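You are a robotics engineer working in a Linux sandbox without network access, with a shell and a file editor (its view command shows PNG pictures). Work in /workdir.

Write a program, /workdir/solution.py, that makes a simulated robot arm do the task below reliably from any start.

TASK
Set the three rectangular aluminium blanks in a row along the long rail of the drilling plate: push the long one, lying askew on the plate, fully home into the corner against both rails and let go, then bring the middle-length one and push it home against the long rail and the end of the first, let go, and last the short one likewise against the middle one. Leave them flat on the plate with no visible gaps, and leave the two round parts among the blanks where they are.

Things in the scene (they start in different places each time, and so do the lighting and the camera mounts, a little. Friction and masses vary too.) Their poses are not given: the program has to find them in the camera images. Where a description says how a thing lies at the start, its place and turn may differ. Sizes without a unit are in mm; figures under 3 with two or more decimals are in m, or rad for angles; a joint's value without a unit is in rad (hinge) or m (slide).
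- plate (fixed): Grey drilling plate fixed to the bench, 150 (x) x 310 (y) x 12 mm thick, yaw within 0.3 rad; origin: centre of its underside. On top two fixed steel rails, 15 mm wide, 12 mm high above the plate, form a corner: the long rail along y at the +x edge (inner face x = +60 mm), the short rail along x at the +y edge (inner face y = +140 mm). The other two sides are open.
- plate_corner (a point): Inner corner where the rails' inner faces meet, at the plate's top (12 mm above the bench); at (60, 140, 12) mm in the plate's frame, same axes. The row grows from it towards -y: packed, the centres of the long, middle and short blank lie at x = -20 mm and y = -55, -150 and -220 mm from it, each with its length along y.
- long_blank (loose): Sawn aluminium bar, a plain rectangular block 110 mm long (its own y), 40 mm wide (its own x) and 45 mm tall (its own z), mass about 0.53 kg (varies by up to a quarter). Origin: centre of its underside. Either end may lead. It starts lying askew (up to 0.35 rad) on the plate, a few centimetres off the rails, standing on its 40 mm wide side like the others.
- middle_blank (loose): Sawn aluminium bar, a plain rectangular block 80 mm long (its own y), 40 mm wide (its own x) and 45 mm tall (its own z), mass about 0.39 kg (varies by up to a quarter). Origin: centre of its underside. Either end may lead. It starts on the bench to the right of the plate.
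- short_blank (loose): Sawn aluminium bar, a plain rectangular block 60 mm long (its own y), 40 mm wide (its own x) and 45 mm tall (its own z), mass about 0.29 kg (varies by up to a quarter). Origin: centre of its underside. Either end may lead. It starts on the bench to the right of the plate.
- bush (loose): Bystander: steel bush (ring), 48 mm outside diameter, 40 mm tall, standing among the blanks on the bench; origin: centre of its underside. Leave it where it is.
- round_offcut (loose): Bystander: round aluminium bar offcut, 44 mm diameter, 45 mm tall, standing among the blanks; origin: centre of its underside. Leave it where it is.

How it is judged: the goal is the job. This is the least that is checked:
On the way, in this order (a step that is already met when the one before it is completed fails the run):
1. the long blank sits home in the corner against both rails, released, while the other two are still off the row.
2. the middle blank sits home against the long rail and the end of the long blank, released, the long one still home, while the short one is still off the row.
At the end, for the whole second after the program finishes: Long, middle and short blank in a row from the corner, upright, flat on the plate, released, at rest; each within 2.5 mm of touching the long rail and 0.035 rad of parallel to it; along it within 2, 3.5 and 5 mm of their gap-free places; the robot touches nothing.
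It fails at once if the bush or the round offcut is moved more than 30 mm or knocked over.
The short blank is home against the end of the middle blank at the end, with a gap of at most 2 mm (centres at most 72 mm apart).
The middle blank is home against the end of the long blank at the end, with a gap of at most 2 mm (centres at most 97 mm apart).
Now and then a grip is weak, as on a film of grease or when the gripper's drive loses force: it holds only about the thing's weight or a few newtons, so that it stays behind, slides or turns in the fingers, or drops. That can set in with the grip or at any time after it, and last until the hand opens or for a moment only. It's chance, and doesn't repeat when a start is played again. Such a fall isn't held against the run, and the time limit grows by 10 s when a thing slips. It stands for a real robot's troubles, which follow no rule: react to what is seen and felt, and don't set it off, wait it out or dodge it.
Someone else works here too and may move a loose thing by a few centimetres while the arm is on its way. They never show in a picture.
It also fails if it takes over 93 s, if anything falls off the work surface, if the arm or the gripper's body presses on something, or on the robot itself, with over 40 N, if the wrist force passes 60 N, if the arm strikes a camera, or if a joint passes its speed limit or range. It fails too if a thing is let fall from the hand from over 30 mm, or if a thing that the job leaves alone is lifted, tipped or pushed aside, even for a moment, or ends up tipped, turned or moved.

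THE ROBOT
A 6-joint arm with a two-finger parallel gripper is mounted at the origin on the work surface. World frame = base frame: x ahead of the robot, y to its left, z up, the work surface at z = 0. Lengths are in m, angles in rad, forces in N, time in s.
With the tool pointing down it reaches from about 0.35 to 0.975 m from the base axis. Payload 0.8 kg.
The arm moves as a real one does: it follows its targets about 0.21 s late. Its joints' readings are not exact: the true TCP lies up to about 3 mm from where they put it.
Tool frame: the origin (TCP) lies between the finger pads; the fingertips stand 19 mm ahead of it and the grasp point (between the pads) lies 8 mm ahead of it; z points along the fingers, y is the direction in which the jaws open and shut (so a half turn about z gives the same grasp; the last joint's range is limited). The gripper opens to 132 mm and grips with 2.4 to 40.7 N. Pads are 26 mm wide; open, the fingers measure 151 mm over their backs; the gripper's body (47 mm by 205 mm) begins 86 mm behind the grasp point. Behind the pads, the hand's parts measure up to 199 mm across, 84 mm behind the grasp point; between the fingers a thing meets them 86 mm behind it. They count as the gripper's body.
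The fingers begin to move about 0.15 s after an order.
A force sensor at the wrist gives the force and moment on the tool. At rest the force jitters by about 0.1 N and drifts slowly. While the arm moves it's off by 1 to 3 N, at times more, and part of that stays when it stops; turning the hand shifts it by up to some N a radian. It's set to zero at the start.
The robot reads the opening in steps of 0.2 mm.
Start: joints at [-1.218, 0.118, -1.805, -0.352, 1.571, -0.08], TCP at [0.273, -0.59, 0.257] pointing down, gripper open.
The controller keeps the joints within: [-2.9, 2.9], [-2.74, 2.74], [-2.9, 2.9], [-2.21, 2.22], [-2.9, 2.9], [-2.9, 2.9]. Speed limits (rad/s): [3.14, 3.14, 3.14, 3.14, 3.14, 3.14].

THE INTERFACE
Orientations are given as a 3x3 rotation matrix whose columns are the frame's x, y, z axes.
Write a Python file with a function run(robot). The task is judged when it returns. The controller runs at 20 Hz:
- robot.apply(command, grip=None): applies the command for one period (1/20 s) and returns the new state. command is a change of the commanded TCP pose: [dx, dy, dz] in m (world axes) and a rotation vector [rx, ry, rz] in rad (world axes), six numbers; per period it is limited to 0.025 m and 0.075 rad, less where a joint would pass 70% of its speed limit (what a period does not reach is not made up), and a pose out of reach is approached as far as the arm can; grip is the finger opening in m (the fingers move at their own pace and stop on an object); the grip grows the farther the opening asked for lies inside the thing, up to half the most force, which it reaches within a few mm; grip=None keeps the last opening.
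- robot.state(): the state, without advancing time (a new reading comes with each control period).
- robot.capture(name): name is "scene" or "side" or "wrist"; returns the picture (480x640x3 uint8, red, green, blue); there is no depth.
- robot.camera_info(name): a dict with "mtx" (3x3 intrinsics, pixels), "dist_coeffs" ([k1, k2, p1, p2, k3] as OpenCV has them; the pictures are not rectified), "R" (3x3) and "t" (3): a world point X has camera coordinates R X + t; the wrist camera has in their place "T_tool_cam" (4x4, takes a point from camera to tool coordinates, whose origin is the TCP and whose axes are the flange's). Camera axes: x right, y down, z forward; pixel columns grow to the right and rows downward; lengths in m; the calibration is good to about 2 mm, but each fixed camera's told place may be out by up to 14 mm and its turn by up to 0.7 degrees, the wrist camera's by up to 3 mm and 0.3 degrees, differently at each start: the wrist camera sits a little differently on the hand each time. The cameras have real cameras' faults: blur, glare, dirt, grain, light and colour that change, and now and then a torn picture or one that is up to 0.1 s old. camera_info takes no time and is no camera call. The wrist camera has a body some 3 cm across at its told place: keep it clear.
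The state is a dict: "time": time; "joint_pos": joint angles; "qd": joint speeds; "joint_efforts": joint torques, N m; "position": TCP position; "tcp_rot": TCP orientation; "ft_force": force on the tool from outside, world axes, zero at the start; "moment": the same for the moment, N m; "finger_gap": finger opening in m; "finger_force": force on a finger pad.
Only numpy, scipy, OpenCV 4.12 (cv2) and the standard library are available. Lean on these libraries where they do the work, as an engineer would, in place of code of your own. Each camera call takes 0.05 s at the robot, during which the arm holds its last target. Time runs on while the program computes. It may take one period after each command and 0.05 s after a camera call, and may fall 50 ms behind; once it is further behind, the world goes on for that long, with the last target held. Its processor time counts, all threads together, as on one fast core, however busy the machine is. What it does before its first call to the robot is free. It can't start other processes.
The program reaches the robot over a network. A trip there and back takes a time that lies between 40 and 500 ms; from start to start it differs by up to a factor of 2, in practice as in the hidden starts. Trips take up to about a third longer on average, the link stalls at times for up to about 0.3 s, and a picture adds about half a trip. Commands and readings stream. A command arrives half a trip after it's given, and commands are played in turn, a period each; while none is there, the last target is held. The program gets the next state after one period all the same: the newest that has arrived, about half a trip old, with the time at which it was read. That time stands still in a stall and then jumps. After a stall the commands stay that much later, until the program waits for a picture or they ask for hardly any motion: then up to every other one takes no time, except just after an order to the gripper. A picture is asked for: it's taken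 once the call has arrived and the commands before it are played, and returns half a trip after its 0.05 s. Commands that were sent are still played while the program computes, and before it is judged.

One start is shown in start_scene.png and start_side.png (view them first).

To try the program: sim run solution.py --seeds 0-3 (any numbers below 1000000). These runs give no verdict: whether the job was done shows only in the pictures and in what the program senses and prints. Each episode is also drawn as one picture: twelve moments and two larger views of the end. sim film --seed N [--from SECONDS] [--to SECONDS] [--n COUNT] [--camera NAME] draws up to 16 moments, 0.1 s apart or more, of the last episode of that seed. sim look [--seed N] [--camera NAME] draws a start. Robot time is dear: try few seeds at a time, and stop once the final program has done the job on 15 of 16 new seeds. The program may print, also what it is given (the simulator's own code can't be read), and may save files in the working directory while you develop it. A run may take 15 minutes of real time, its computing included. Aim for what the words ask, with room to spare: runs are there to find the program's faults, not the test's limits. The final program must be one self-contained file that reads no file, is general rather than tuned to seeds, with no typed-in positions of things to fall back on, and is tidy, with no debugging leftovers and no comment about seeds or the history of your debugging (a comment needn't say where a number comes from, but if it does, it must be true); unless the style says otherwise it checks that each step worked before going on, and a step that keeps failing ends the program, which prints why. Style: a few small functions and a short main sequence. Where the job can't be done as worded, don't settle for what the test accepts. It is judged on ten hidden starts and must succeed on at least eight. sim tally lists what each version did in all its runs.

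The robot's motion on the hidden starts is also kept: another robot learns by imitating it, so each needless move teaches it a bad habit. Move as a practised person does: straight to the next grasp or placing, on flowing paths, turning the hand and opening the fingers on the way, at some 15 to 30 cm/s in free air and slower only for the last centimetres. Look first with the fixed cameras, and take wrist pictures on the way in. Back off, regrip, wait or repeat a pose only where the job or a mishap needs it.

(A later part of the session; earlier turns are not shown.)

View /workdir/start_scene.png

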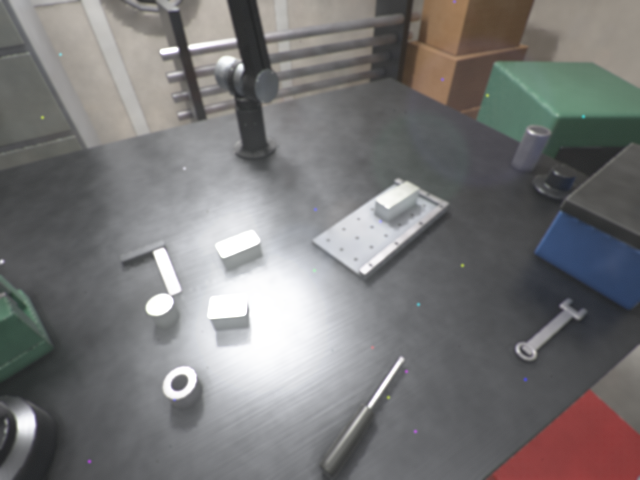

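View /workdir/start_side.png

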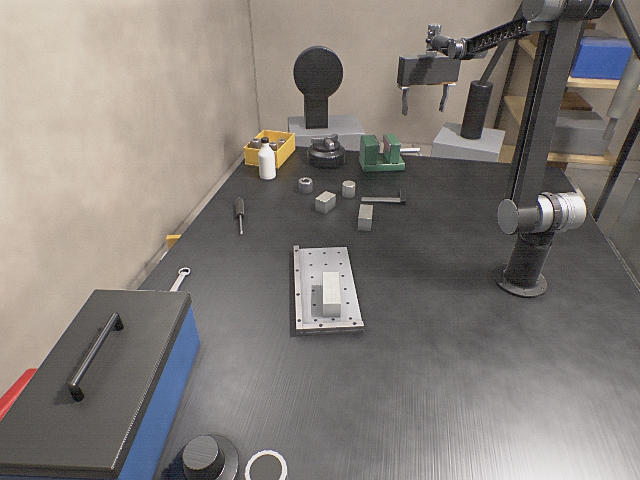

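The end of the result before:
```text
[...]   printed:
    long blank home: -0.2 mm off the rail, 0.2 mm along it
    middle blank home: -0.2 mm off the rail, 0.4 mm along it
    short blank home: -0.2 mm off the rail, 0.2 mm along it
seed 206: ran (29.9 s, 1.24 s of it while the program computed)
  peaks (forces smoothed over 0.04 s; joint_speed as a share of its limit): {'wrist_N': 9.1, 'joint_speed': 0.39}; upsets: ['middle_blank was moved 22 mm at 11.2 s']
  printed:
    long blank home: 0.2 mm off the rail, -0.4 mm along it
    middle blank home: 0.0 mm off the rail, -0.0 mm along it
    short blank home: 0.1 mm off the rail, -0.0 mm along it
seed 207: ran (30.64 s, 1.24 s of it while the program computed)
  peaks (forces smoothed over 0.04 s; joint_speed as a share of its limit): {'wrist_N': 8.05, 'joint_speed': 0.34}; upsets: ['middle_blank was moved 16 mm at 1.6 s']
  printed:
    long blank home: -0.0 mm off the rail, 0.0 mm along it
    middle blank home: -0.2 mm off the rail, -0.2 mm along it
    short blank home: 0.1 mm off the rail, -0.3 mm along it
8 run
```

```bash
cd /workdir; sim run solution.py --seeds 208-215 | grep -v drawn; python3 - <<'E'
import cv2,glob,numpy as np
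ims=[cv2.imread(glob.glob(f'pics/film_*_{s}.png')[0]) for s in range(200,216)]
cv2.imwrite('m0.png',np.vstack([np.hstack([i[675:,60:540] for i in ims[k:k+4]]) for k in range(0,16,4)]))
c=[np.hstack([i[:225,:300],i[450:675,900:]]) for i in ims]
cv2.imwrite('m1.png',np.vstack([np.hstack(c[k:k+3]+[c[0]*0]*(3-len(c[k:k+3]))) for k in range(0,16,3)]))
E
```

View /workdir/m0.png

View /workdir/m1.png

```text
seed 208: ran (33.62 s, 1.11 s of it while the program computed)
  peaks (forces smoothed over 0.04 s; joint_speed as a share of its limit): {'wrist_N': 10.91, 'joint_speed': 0.47}
  printed:
    long blank home: -0.0 mm off the rail, -0.3 mm along it
    middle blank home: -0.0 mm off the rail, 0.2 mm along it
    short blank home: 0.0 mm off the rail, 0.0 mm along it
seed 209: ran (32.25 s, 1.28 s of it while the program computed)
  peaks (forces smoothed over 0.04 s; joint_speed as a share of its limit): {'wrist_N': 10.05, 'joint_speed': 0.35}
  printed:
    long blank home: -0.1 mm off the rail, -0.3 mm along it
    middle blank home: -0.1 mm off the rail, -0.9 mm along it
    short blank home: -0.1 mm off the rail, -1.1 mm along it
seed 210: ran (33.53 s, 1.39 s of it while the program computed)
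  peaks (forces smoothed over 0.04 s; joint_speed as a share of its limit): {'wrist_N': 10.2, 'joint_speed': 0.41}; upsets: ['middle_blank was moved 23 mm at 11.7 s']
  printed:
    long blank home: -0.2 mm off the rail, -0.1 mm along it
    middle blank home: -0.4 mm off the rail, -0.1 mm along it
    short blank home: -0.2 mm off the rail, -0.7 mm along it
seed 211: ran (31.74 s, 1.15 s of it while the program computed)
  peaks (forces smoothed over 0.04 s; joint_speed as a share of its limit): {'wrist_N': 13.93, 'joint_speed': 0.36}; upsets: ['middle_blank was moved 22 mm at 2.2 s']
  printed:
    long blank home: 0.2 mm off the rail, -0.1 mm along it
    middle blank home: 0.0 mm off the rail, 0.0 mm along it
    short blank home: 0.2 mm off the rail, -0.1 mm along it
seed 212: ran (33.52 s, 1.3 s of it while the program computed)
  peaks (forces smoothed over 0.04 s; joint_speed as a share of its limit): {'wrist_N': 9.92, 'joint_speed': 0.4}
  printed:
    long blank home: 0.7 mm off the rail, -0.3 mm along it
    middle blank home: -0.5 mm off the rail, -0.3 mm along it
    short blank home: -0.6 mm off the rail, -0.4 mm along it
seed 213: ran (32.62 s, 1.47 s of it while the program computed)
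  peaks (forces smoothed over 0.04 s; joint_speed as a share of its limit): {'wrist_N': 12.46, 'joint_speed': 0.36}
  printed:
    long blank home: 0.1 mm off the rail, -0.0 mm along it
    middle blank home: -0.2 mm off the rail, -0.5 mm along it
    short blank home: 0.1 mm off the rail, -0.1 mm along it
seed 214: ran (45.08 s, 1.47 s of it while the program computed)
  peaks (forces smoothed over 0.04 s; joint_speed as a share of its limit): {'wrist_N': 13.25, 'joint_speed': 0.49}; upsets: ['middle_blank was moved 24 mm at 1.7 s']
  printed:
    Stopped: the long blank could not be brought home
seed 215: ran (34.92 s, 1.18 s of it while the program computed)
  peaks (forces smoothed over 0.04 s; joint_speed as a share of its limit): {'wrist_N': 9.8, 'joint_speed': 0.31}; upsets: ['middle_blank was moved 25 mm at 2.2 s']
  printed:
    long blank home: -0.2 mm off the rail, -0.3 mm along it
    middle blank home: 0.0 mm off the rail, 0.2 mm along it
    short blank home: 0.0 mm off the rail, -0.7 mm along it
8 run
```

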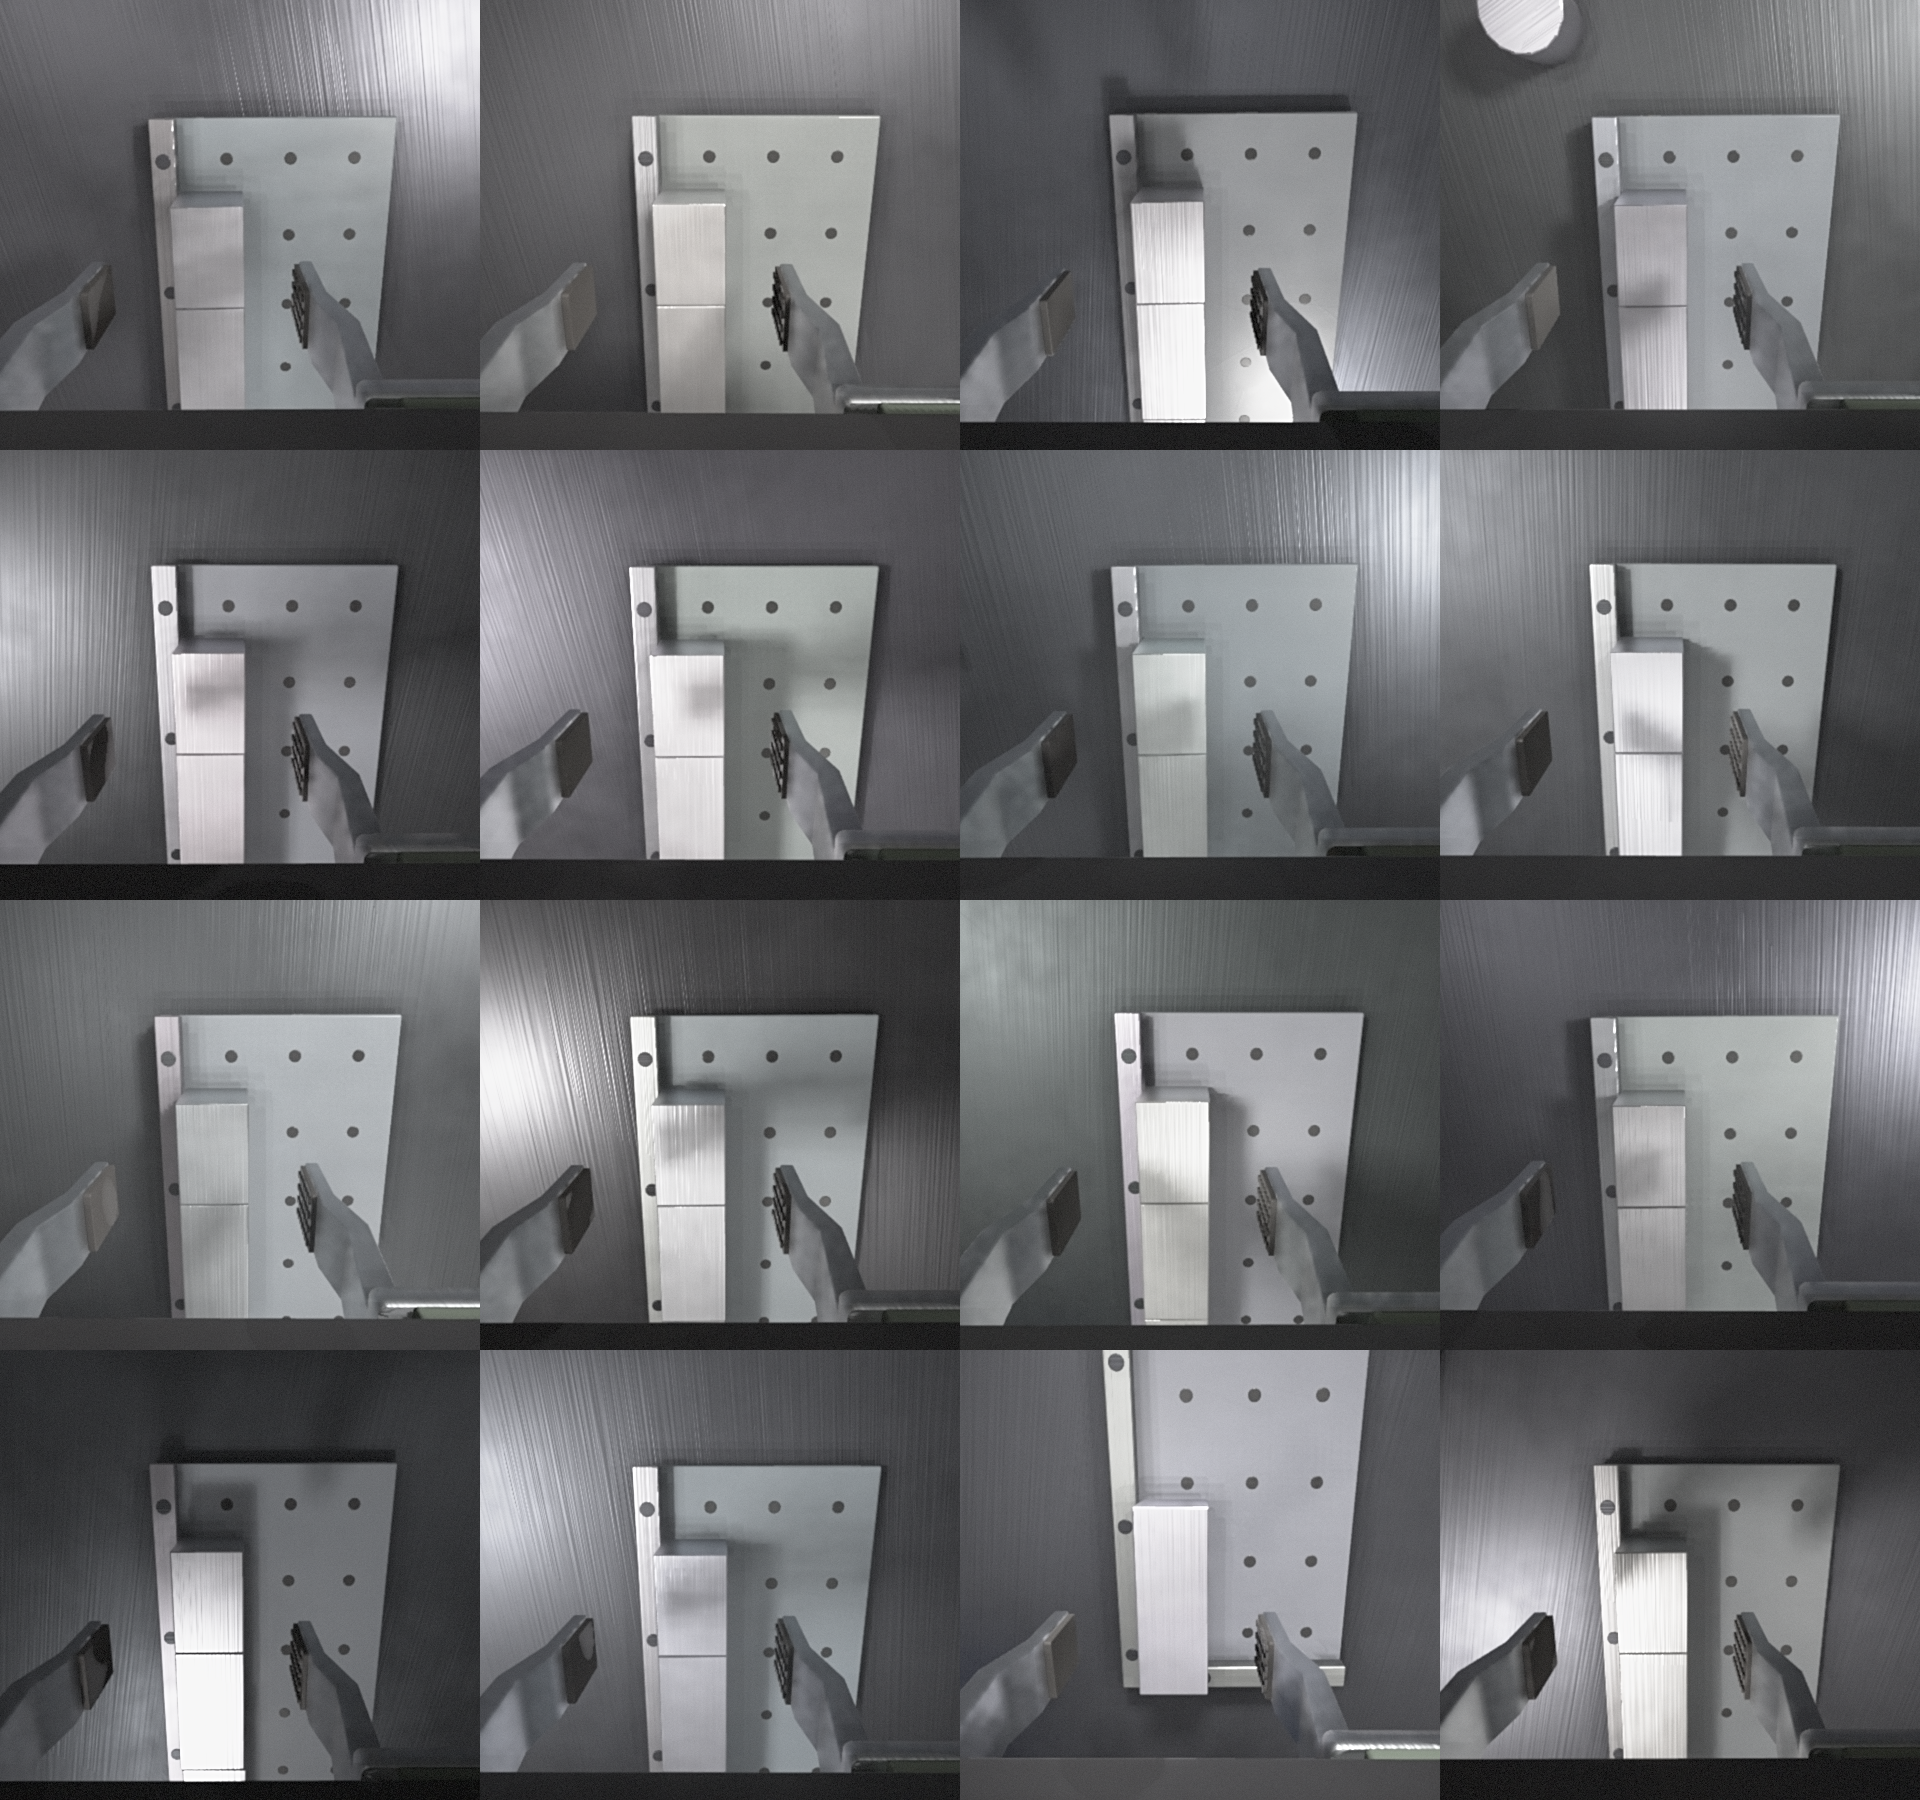

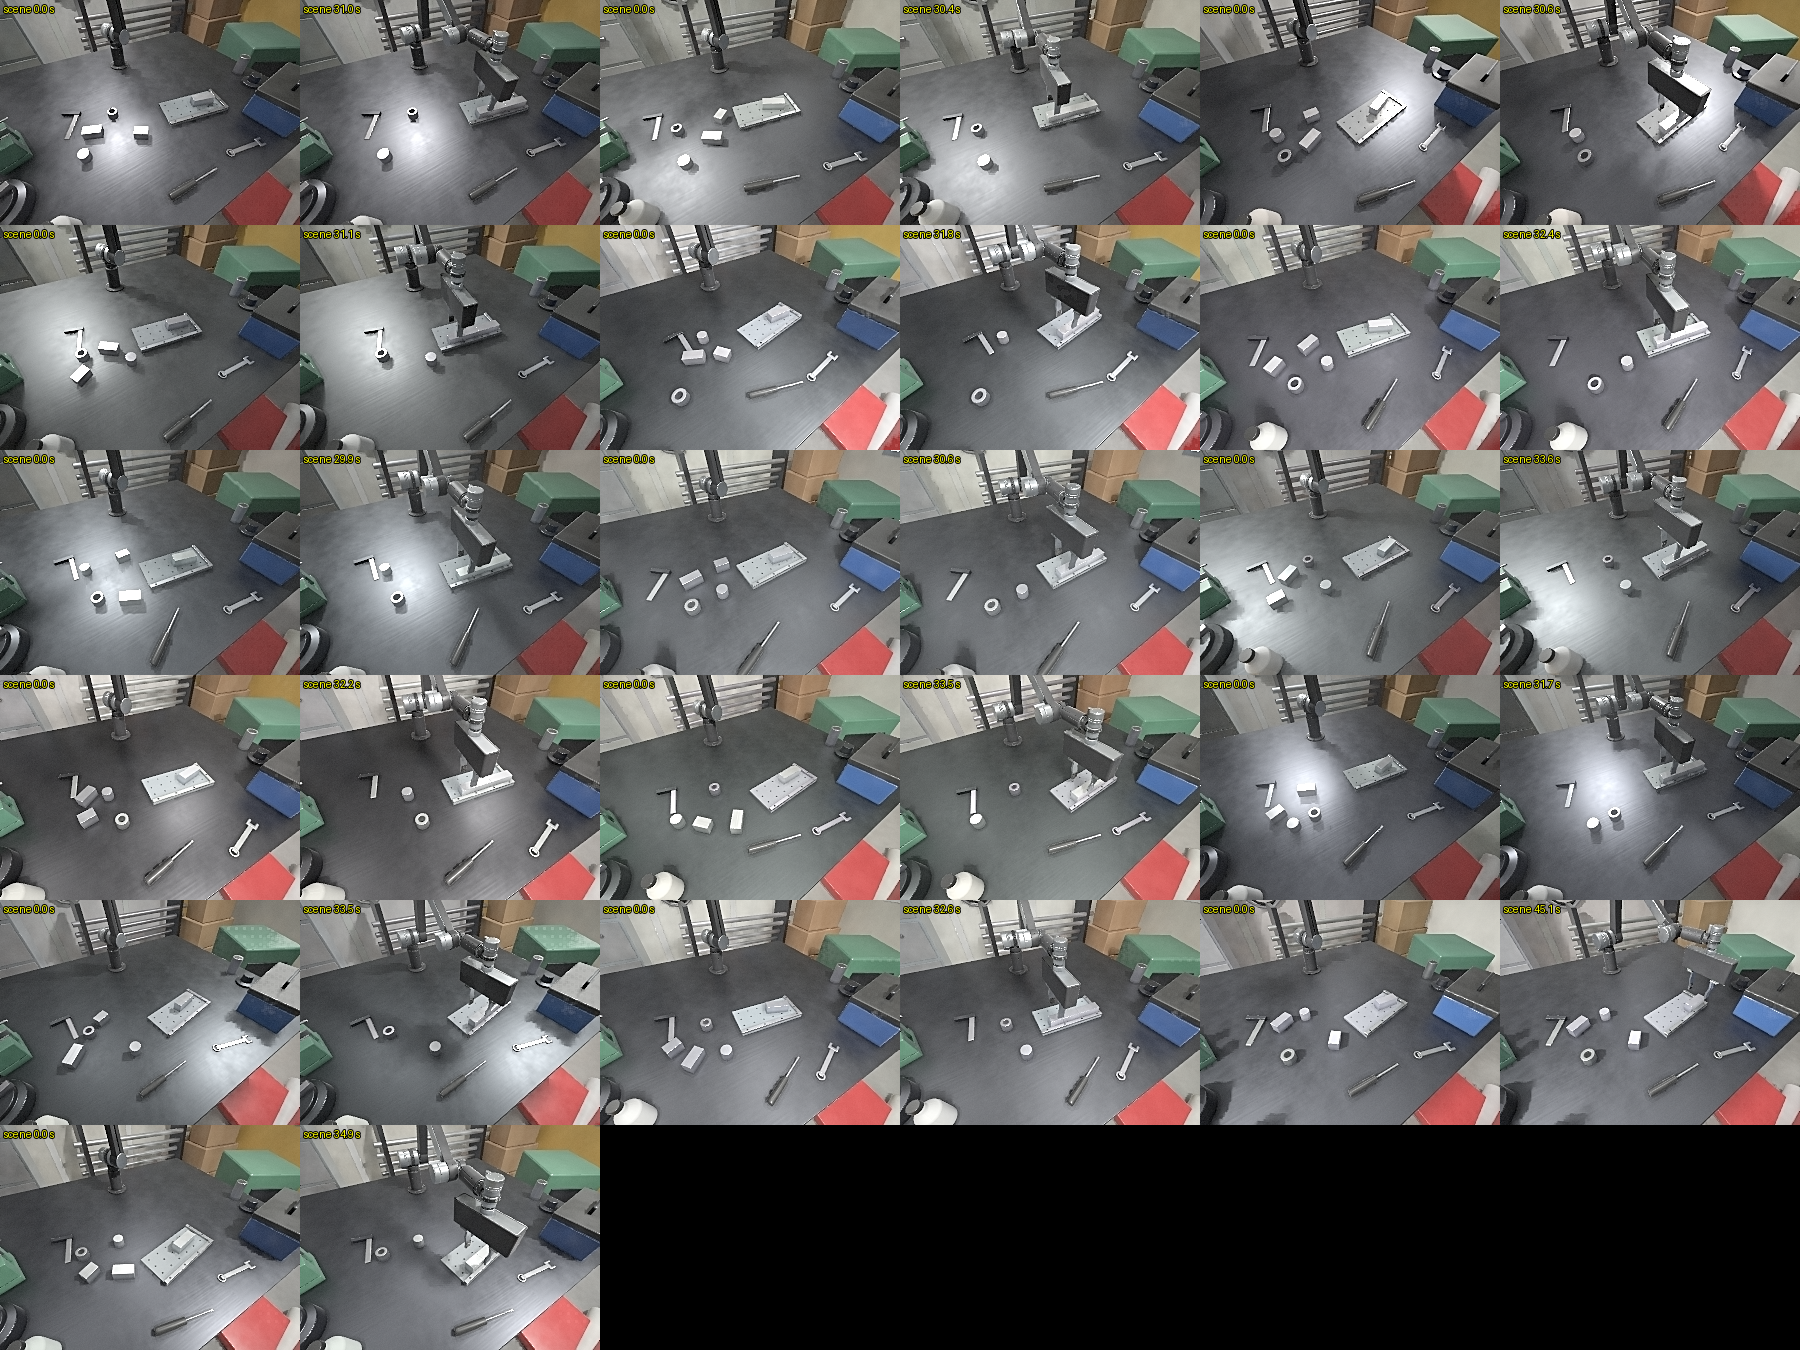

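```bash
cd /workdir; python3 - <<'E'
import cv2,glob,pickle,numpy as np,solution as S,viz
im=cv2.resize(cv2.imread(glob.glob('pics/film_*_214.png')[0])[675:,:600],(640,480),interpolation=cv2.INTER_CUBIC)[...,::-1].copy()
info=dict(pickle.load(open('data/r_240010.pkl','rb'))['info']['wrist'])
out=[]
for k in (0.1531,0.):
    info['dist_coeffs']=np.array([k,0,0,0,0.])
    v=S.View(im,info,S.hand_matrix(np.array([.04,.085,.117,0,0,-np.pi/2]))@info['T_tool_cam'])
    m=S.search([v],S.PLATE,0,(-.02,-.02),(.02,.02),[-.02,0,.02],(.02,.02,.02,.05,.05,.1))[0][0]
    for _ in range(3): m=S.fit(v,S.PLATE,m.pose,(.02,.02,.02,.05,.05,.1),(9,7,5,3,2))
    v.camera_pose=np.linalg.inv(m.pose)@v.camera_pose
    c=[S.fit(v,S.MODEL['long'],S.slot('long')@S.pose((0,y,0)),S.FLAT,(3,2,2)) for y in np.arange(-6,7,1.5)/1e3]
    print(k,round(m.quality,2),[(round(float(x.quality),2),((S.slot('long')-x.pose)[:2,3]*1e3).round(1).tolist()) for x in c])
    out.append(viz.draw(v,[(S.MODEL['long'],S.slot('long'),(0,0,255))],4)[560:1600,860:1460])
cv2.imwrite('m0.png',np.hstack(out))
E
md5sum solution.py; sim tally | tail -5
```

View /workdir/m0.png

```text
0.1531 0.35 [(0.36, [1.1, 7.0]), (0.34, [1.1, 5.2]), (0.39, [1.1, 2.0]), (0.54, [1.1, -0.1]), (0.55, [1.1, -0.1]), (0.58, [1.0, -1.2]), (0.59, [1.0, -1.3]), (0.33, [1.1, -3.9]), (0.23, [1.1, -6.2])]
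0.0 0.49 [(0.17, [0.2, 5.4]), (0.19, [0.2, 3.7]), (0.29, [1.9, 2.5]), (0.21, [-0.2, 0.3]), (0.27, [0.2, -0.2]), (0.36, [0.8, -1.2]), (0.3, [0.3, -1.3]), (0.18, [-0.0, -4.0]), (0.2, [0.5, -4.0])]
a0b8260f1bfacfedb1c6e049a28a0da4  solution.py
version 10, dev.py: 8 runs, on seeds 16,20-26; peak wrist force 24 N, highest fall 0 mm, largest shift of a thing to be left alone 0 mm
version 11, solution.py: 8 runs, on seeds 100-107; peak wrist force 21 N, highest fall 0 mm, largest shift of a thing to be left alone 0 mm
version 12, dev.py: 1 runs, on seeds 104; peak wrist force 16 N, highest fall 0 mm, largest shift of a thing to be left alone 0 mm
version 13, devi.py: 2 runs, on seeds 30-31; peak wrist force 12 N, highest fall 46 mm, largest shift of a thing to be left alone 1 mm
version 14, solution.py as it stands: 16 runs, on seeds 200-215; peak wrist force 17 N, highest fall 0 mm, largest shift of a thing to be left alone 1 mm
```

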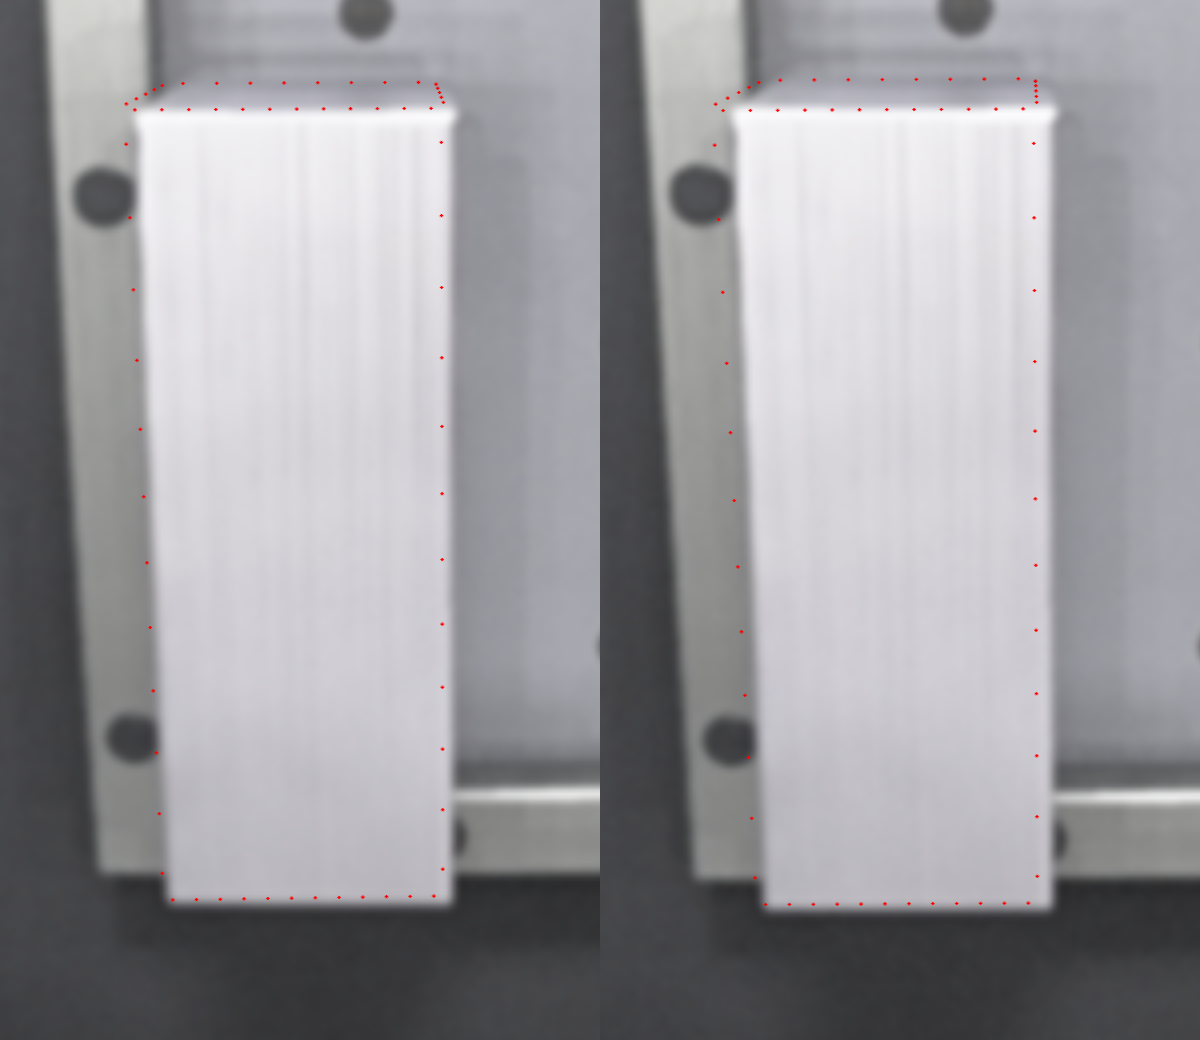

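```bash
cd /workdir; sim tally; python3 - <<'E'
import cv2,glob,numpy as np
for s in range(200,216):
    i=cv2.imread(glob.glob(f'pics/film_*_{s}.png')[0],0).astype(np.float32)
    a,b=i[:225,:300],i[450:675,900:]
    d=cv2.GaussianBlur(np.abs(a-b),(0,0),1)
    globals().setdefault('o',[]).append(cv2.resize(np.hstack([a[90:210,30:180],np.clip(np.abs(a-b)[90:210,30:180]*6,0,255)]),None,fx=1.6,fy=1.6))
cv2.imwrite('m0.png',np.vstack([np.hstack(o[k:k+4]) for k in range(0,16,4)]))
E
```

View /workdir/m0.png

```text
versions 1-2: 7 runs
version 3, probe2.py: 1 runs, on seeds 1; peak wrist force 43 N, highest fall 0 mm, largest shift of a thing to be left alone 0 mm
version 4, dev.py: 2 runs, on seeds 0-1; peak wrist force 26 N, highest fall 0 mm, largest shift of a thing to be left alone 0 mm
version 5, dev.py: 6 runs, on seeds 0-5; peak wrist force 37 N, highest fall 0 mm, largest shift of a thing to be left alone 0 mm
version 6, dev.py: 8 runs, on seeds 2-3,6-11; peak wrist force 27 N, highest fall 0 mm, largest shift of a thing to be left alone 0 mm
version 7, devi.py: 1 runs, on seeds 7; peak wrist force 20 N, highest fall 0 mm, largest shift of a thing to be left alone 0 mm
version 8, devi.py: 2 runs, on seeds 10-11; peak wrist force 24 N, highest fall 48 mm, largest shift of a thing to be left alone 3 mm
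version 9, dev.py: 8 runs, on seeds 12-19; peak wrist force 38 N, highest fall 0 mm, largest shift of a thing to be left alone 4 mm
version 10, dev.py: 8 runs, on seeds 16,20-26; peak wrist force 24 N, highest fall 0 mm, largest shift of a thing to be left alone 0 mm
version 11, solution.py: 8 runs, on seeds 100-107; peak wrist force 21 N, highest fall 0 mm, largest shift of a thing to be left alone 0 mm
version 12, dev.py: 1 runs, on seeds 104; peak wrist force 16 N, highest fall 0 mm, largest shift of a thing to be left alone 0 mm
version 13, devi.py: 2 runs, on seeds 30-31; peak wrist force 12 N, highest fall 46 mm, largest shift of a thing to be left alone 1 mm
version 14, solution.py as it stands: 16 runs, on seeds 200-215; peak wrist force 17 N, highest fall 0 mm, largest shift of a thing to be left alone 1 mm
[ WARN:0@0.830] global loadsave.cpp:1063 imwrite_ Unsupported depth image for selected encoder is fallbacked to CV_8U.
```

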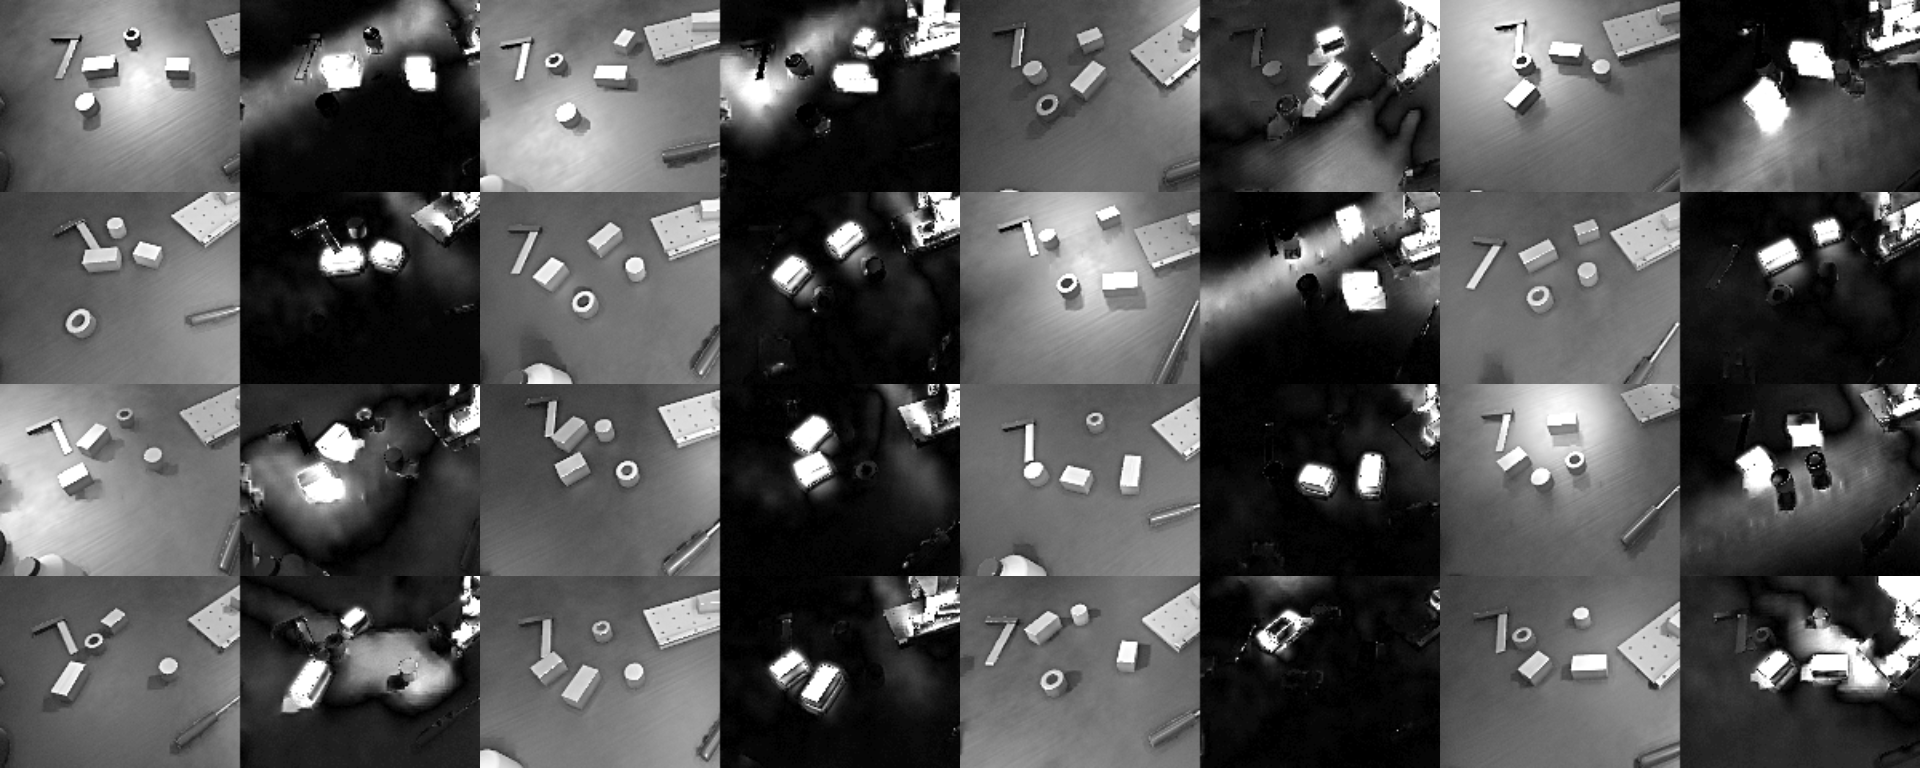

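```bash
cd /workdir; cat > clear.py <<'E'
import pickle,numpy as np,glob,solution as S
class F:
    def __init__(s,L): s.L=L;s.i=2
    def state(s): return s.L['pics'][s.i][2]
    def capture(s,n): return s.L['pics'][{'scene':0,'side':1}.get(n,s.i)][1]
    def camera_info(s,n): return s.L['info'][n]
res=[]
for f in sorted(glob.glob('data/r_*.pkl')):
    L=pickle.load(open(f,'rb'));r=F(L);a=S.Arm(r);sc=S.Scene(a);sc.see('long')
    segs=[]
    for e in L['ev']:
        if ' carry ' in e: segs.append((float(e[:5]),float(e[6:11]),'middle' if 'middle' in e else 'short'))
    for t0,t1,n in segs:
        l=S.LENGTH[n];g=np.array([(x,y,z) for x in np.linspace(-l/2,l/2,21) for y in np.linspace(-.02,.02,9) for z in(.0415,.03,.02)]);b=(9,)
        for t,p,o,s in L['steps']:
            if t0<=s['time']<=t1:
                X=g@s['tcp_rot'].T+s['position']
                for k,(R,H) in {'bush':(.024,.04),'offcut':(.022,.045)}.items():
                    d=np.hypot(np.maximum(np.linalg.norm(X[:,:2]-sc.things[k][:2,3],axis=1)-R,0),np.maximum(X[:,2]-H,0)).min()
                    if d<b[0]: b=(d,k,round(s['time']-t0,2),round(X[:,2].min()*1e3),round(s['time'],1))
        res.append((round(b[0]*1e3),f[7:13],n,*b[1:]))
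for x in sorted(res)[:14]: print(x)
print([x for x in sorted(res) if x[1] in('214738','226848','262785','280878','250859','226416','235645')][:5])
E
python3 clear.py
```

```text
(21, '274041', 'short', 'offcut', 1.17, 62, 25.3)
(24, '253502', 'middle', 'offcut', 1.21, 69, 16.1)
(25, '233574', 'middle', 'offcut', 1.18, 69, 16.2)
(25, '267142', 'short', 'bush', 0.95, 63, 37.2)
(26, '264430', 'middle', 'offcut', 1.26, 70, 20.2)
(27, '184719', 'middle', 'bush', 0.06, 4, 14.9)
(27, '286152', 'middle', 'offcut', 1.11, 72, 15.9)
(27, '294117', 'middle', 'offcut', 0.68, 33, 15.3)
(28, '209174', 'middle', 'offcut', 1.24, 73, 16.6)
(28, '222307', 'short', 'offcut', 0.95, 63, 24.8)
(28, '286152', 'middle', 'bush', 0.68, 18, 33.1)
(28, '294348', 'short', 'offcut', 1.26, 73, 29.3)
(29, '209174', 'short', 'bush', 1.23, 69, 27.5)
(29, '280878', 'middle', 'bush', 1.14, 68, 20.9)
[(29, '280878', 'middle', 'bush', 1.14, 68, 20.9), (30, '226416', 'middle', 'offcut', 1.17, 75, 16.0), (30, '226416', 'short', 'bush', 0.81, 53, 25.8), (30, '280878', 'short', 'offcut', 1.12, 74, 30.9), (32, '262785', 'short', 'bush', 1.1, 72, 24.6)]
```

```bash
cd /workdir && md5sum solution.py && wc -l solution.py && python3 -c "import ast;ast.parse(open('solution.py').read())" && grep -n -i -E "seed|debug|open\(|pickle|imwrite" solution.py; sim tally | tail -40
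```

```text
a0b8260f1bfacfedb1c6e049a28a0da4  solution.py
848 solution.py
versions 1-2: 7 runs
version 3, probe2.py: 1 runs, on seeds 1; peak wrist force 43 N, highest fall 0 mm, largest shift of a thing to be left alone 0 mm
version 4, dev.py: 2 runs, on seeds 0-1; peak wrist force 26 N, highest fall 0 mm, largest shift of a thing to be left alone 0 mm
version 5, dev.py: 6 runs, on seeds 0-5; peak wrist force 37 N, highest fall 0 mm, largest shift of a thing to be left alone 0 mm
version 6, dev.py: 8 runs, on seeds 2-3,6-11; peak wrist force 27 N, highest fall 0 mm, largest shift of a thing to be left alone 0 mm
version 7, devi.py: 1 runs, on seeds 7; peak wrist force 20 N, highest fall 0 mm, largest shift of a thing to be left alone 0 mm
version 8, devi.py: 2 runs, on seeds 10-11; peak wrist force 24 N, highest fall 48 mm, largest shift of a thing to be left alone 3 mm
version 9, dev.py: 8 runs, on seeds 12-19; peak wrist force 38 N, highest fall 0 mm, largest shift of a thing to be left alone 4 mm
version 10, dev.py: 8 runs, on seeds 16,20-26; peak wrist force 24 N, highest fall 0 mm, largest shift of a thing to be left alone 0 mm
version 11, solution.py: 8 runs, on seeds 100-107; peak wrist force 21 N, highest fall 0 mm, largest shift of a thing to be left alone 0 mm
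version 12, dev.py: 1 runs, on seeds 104; peak wrist force 16 N, highest fall 0 mm, largest shift of a thing to be left alone 0 mm
version 13, devi.py: 2 runs, on seeds 30-31; peak wrist force 12 N, highest fall 46 mm, largest shift of a thing to be left alone 1 mm
version 14, solution.py as it stands: 16 runs, on seeds 200-215; peak wrist force 17 N, highest fall 0 mm, largest shift of a thing to be left alone 1 mm
```

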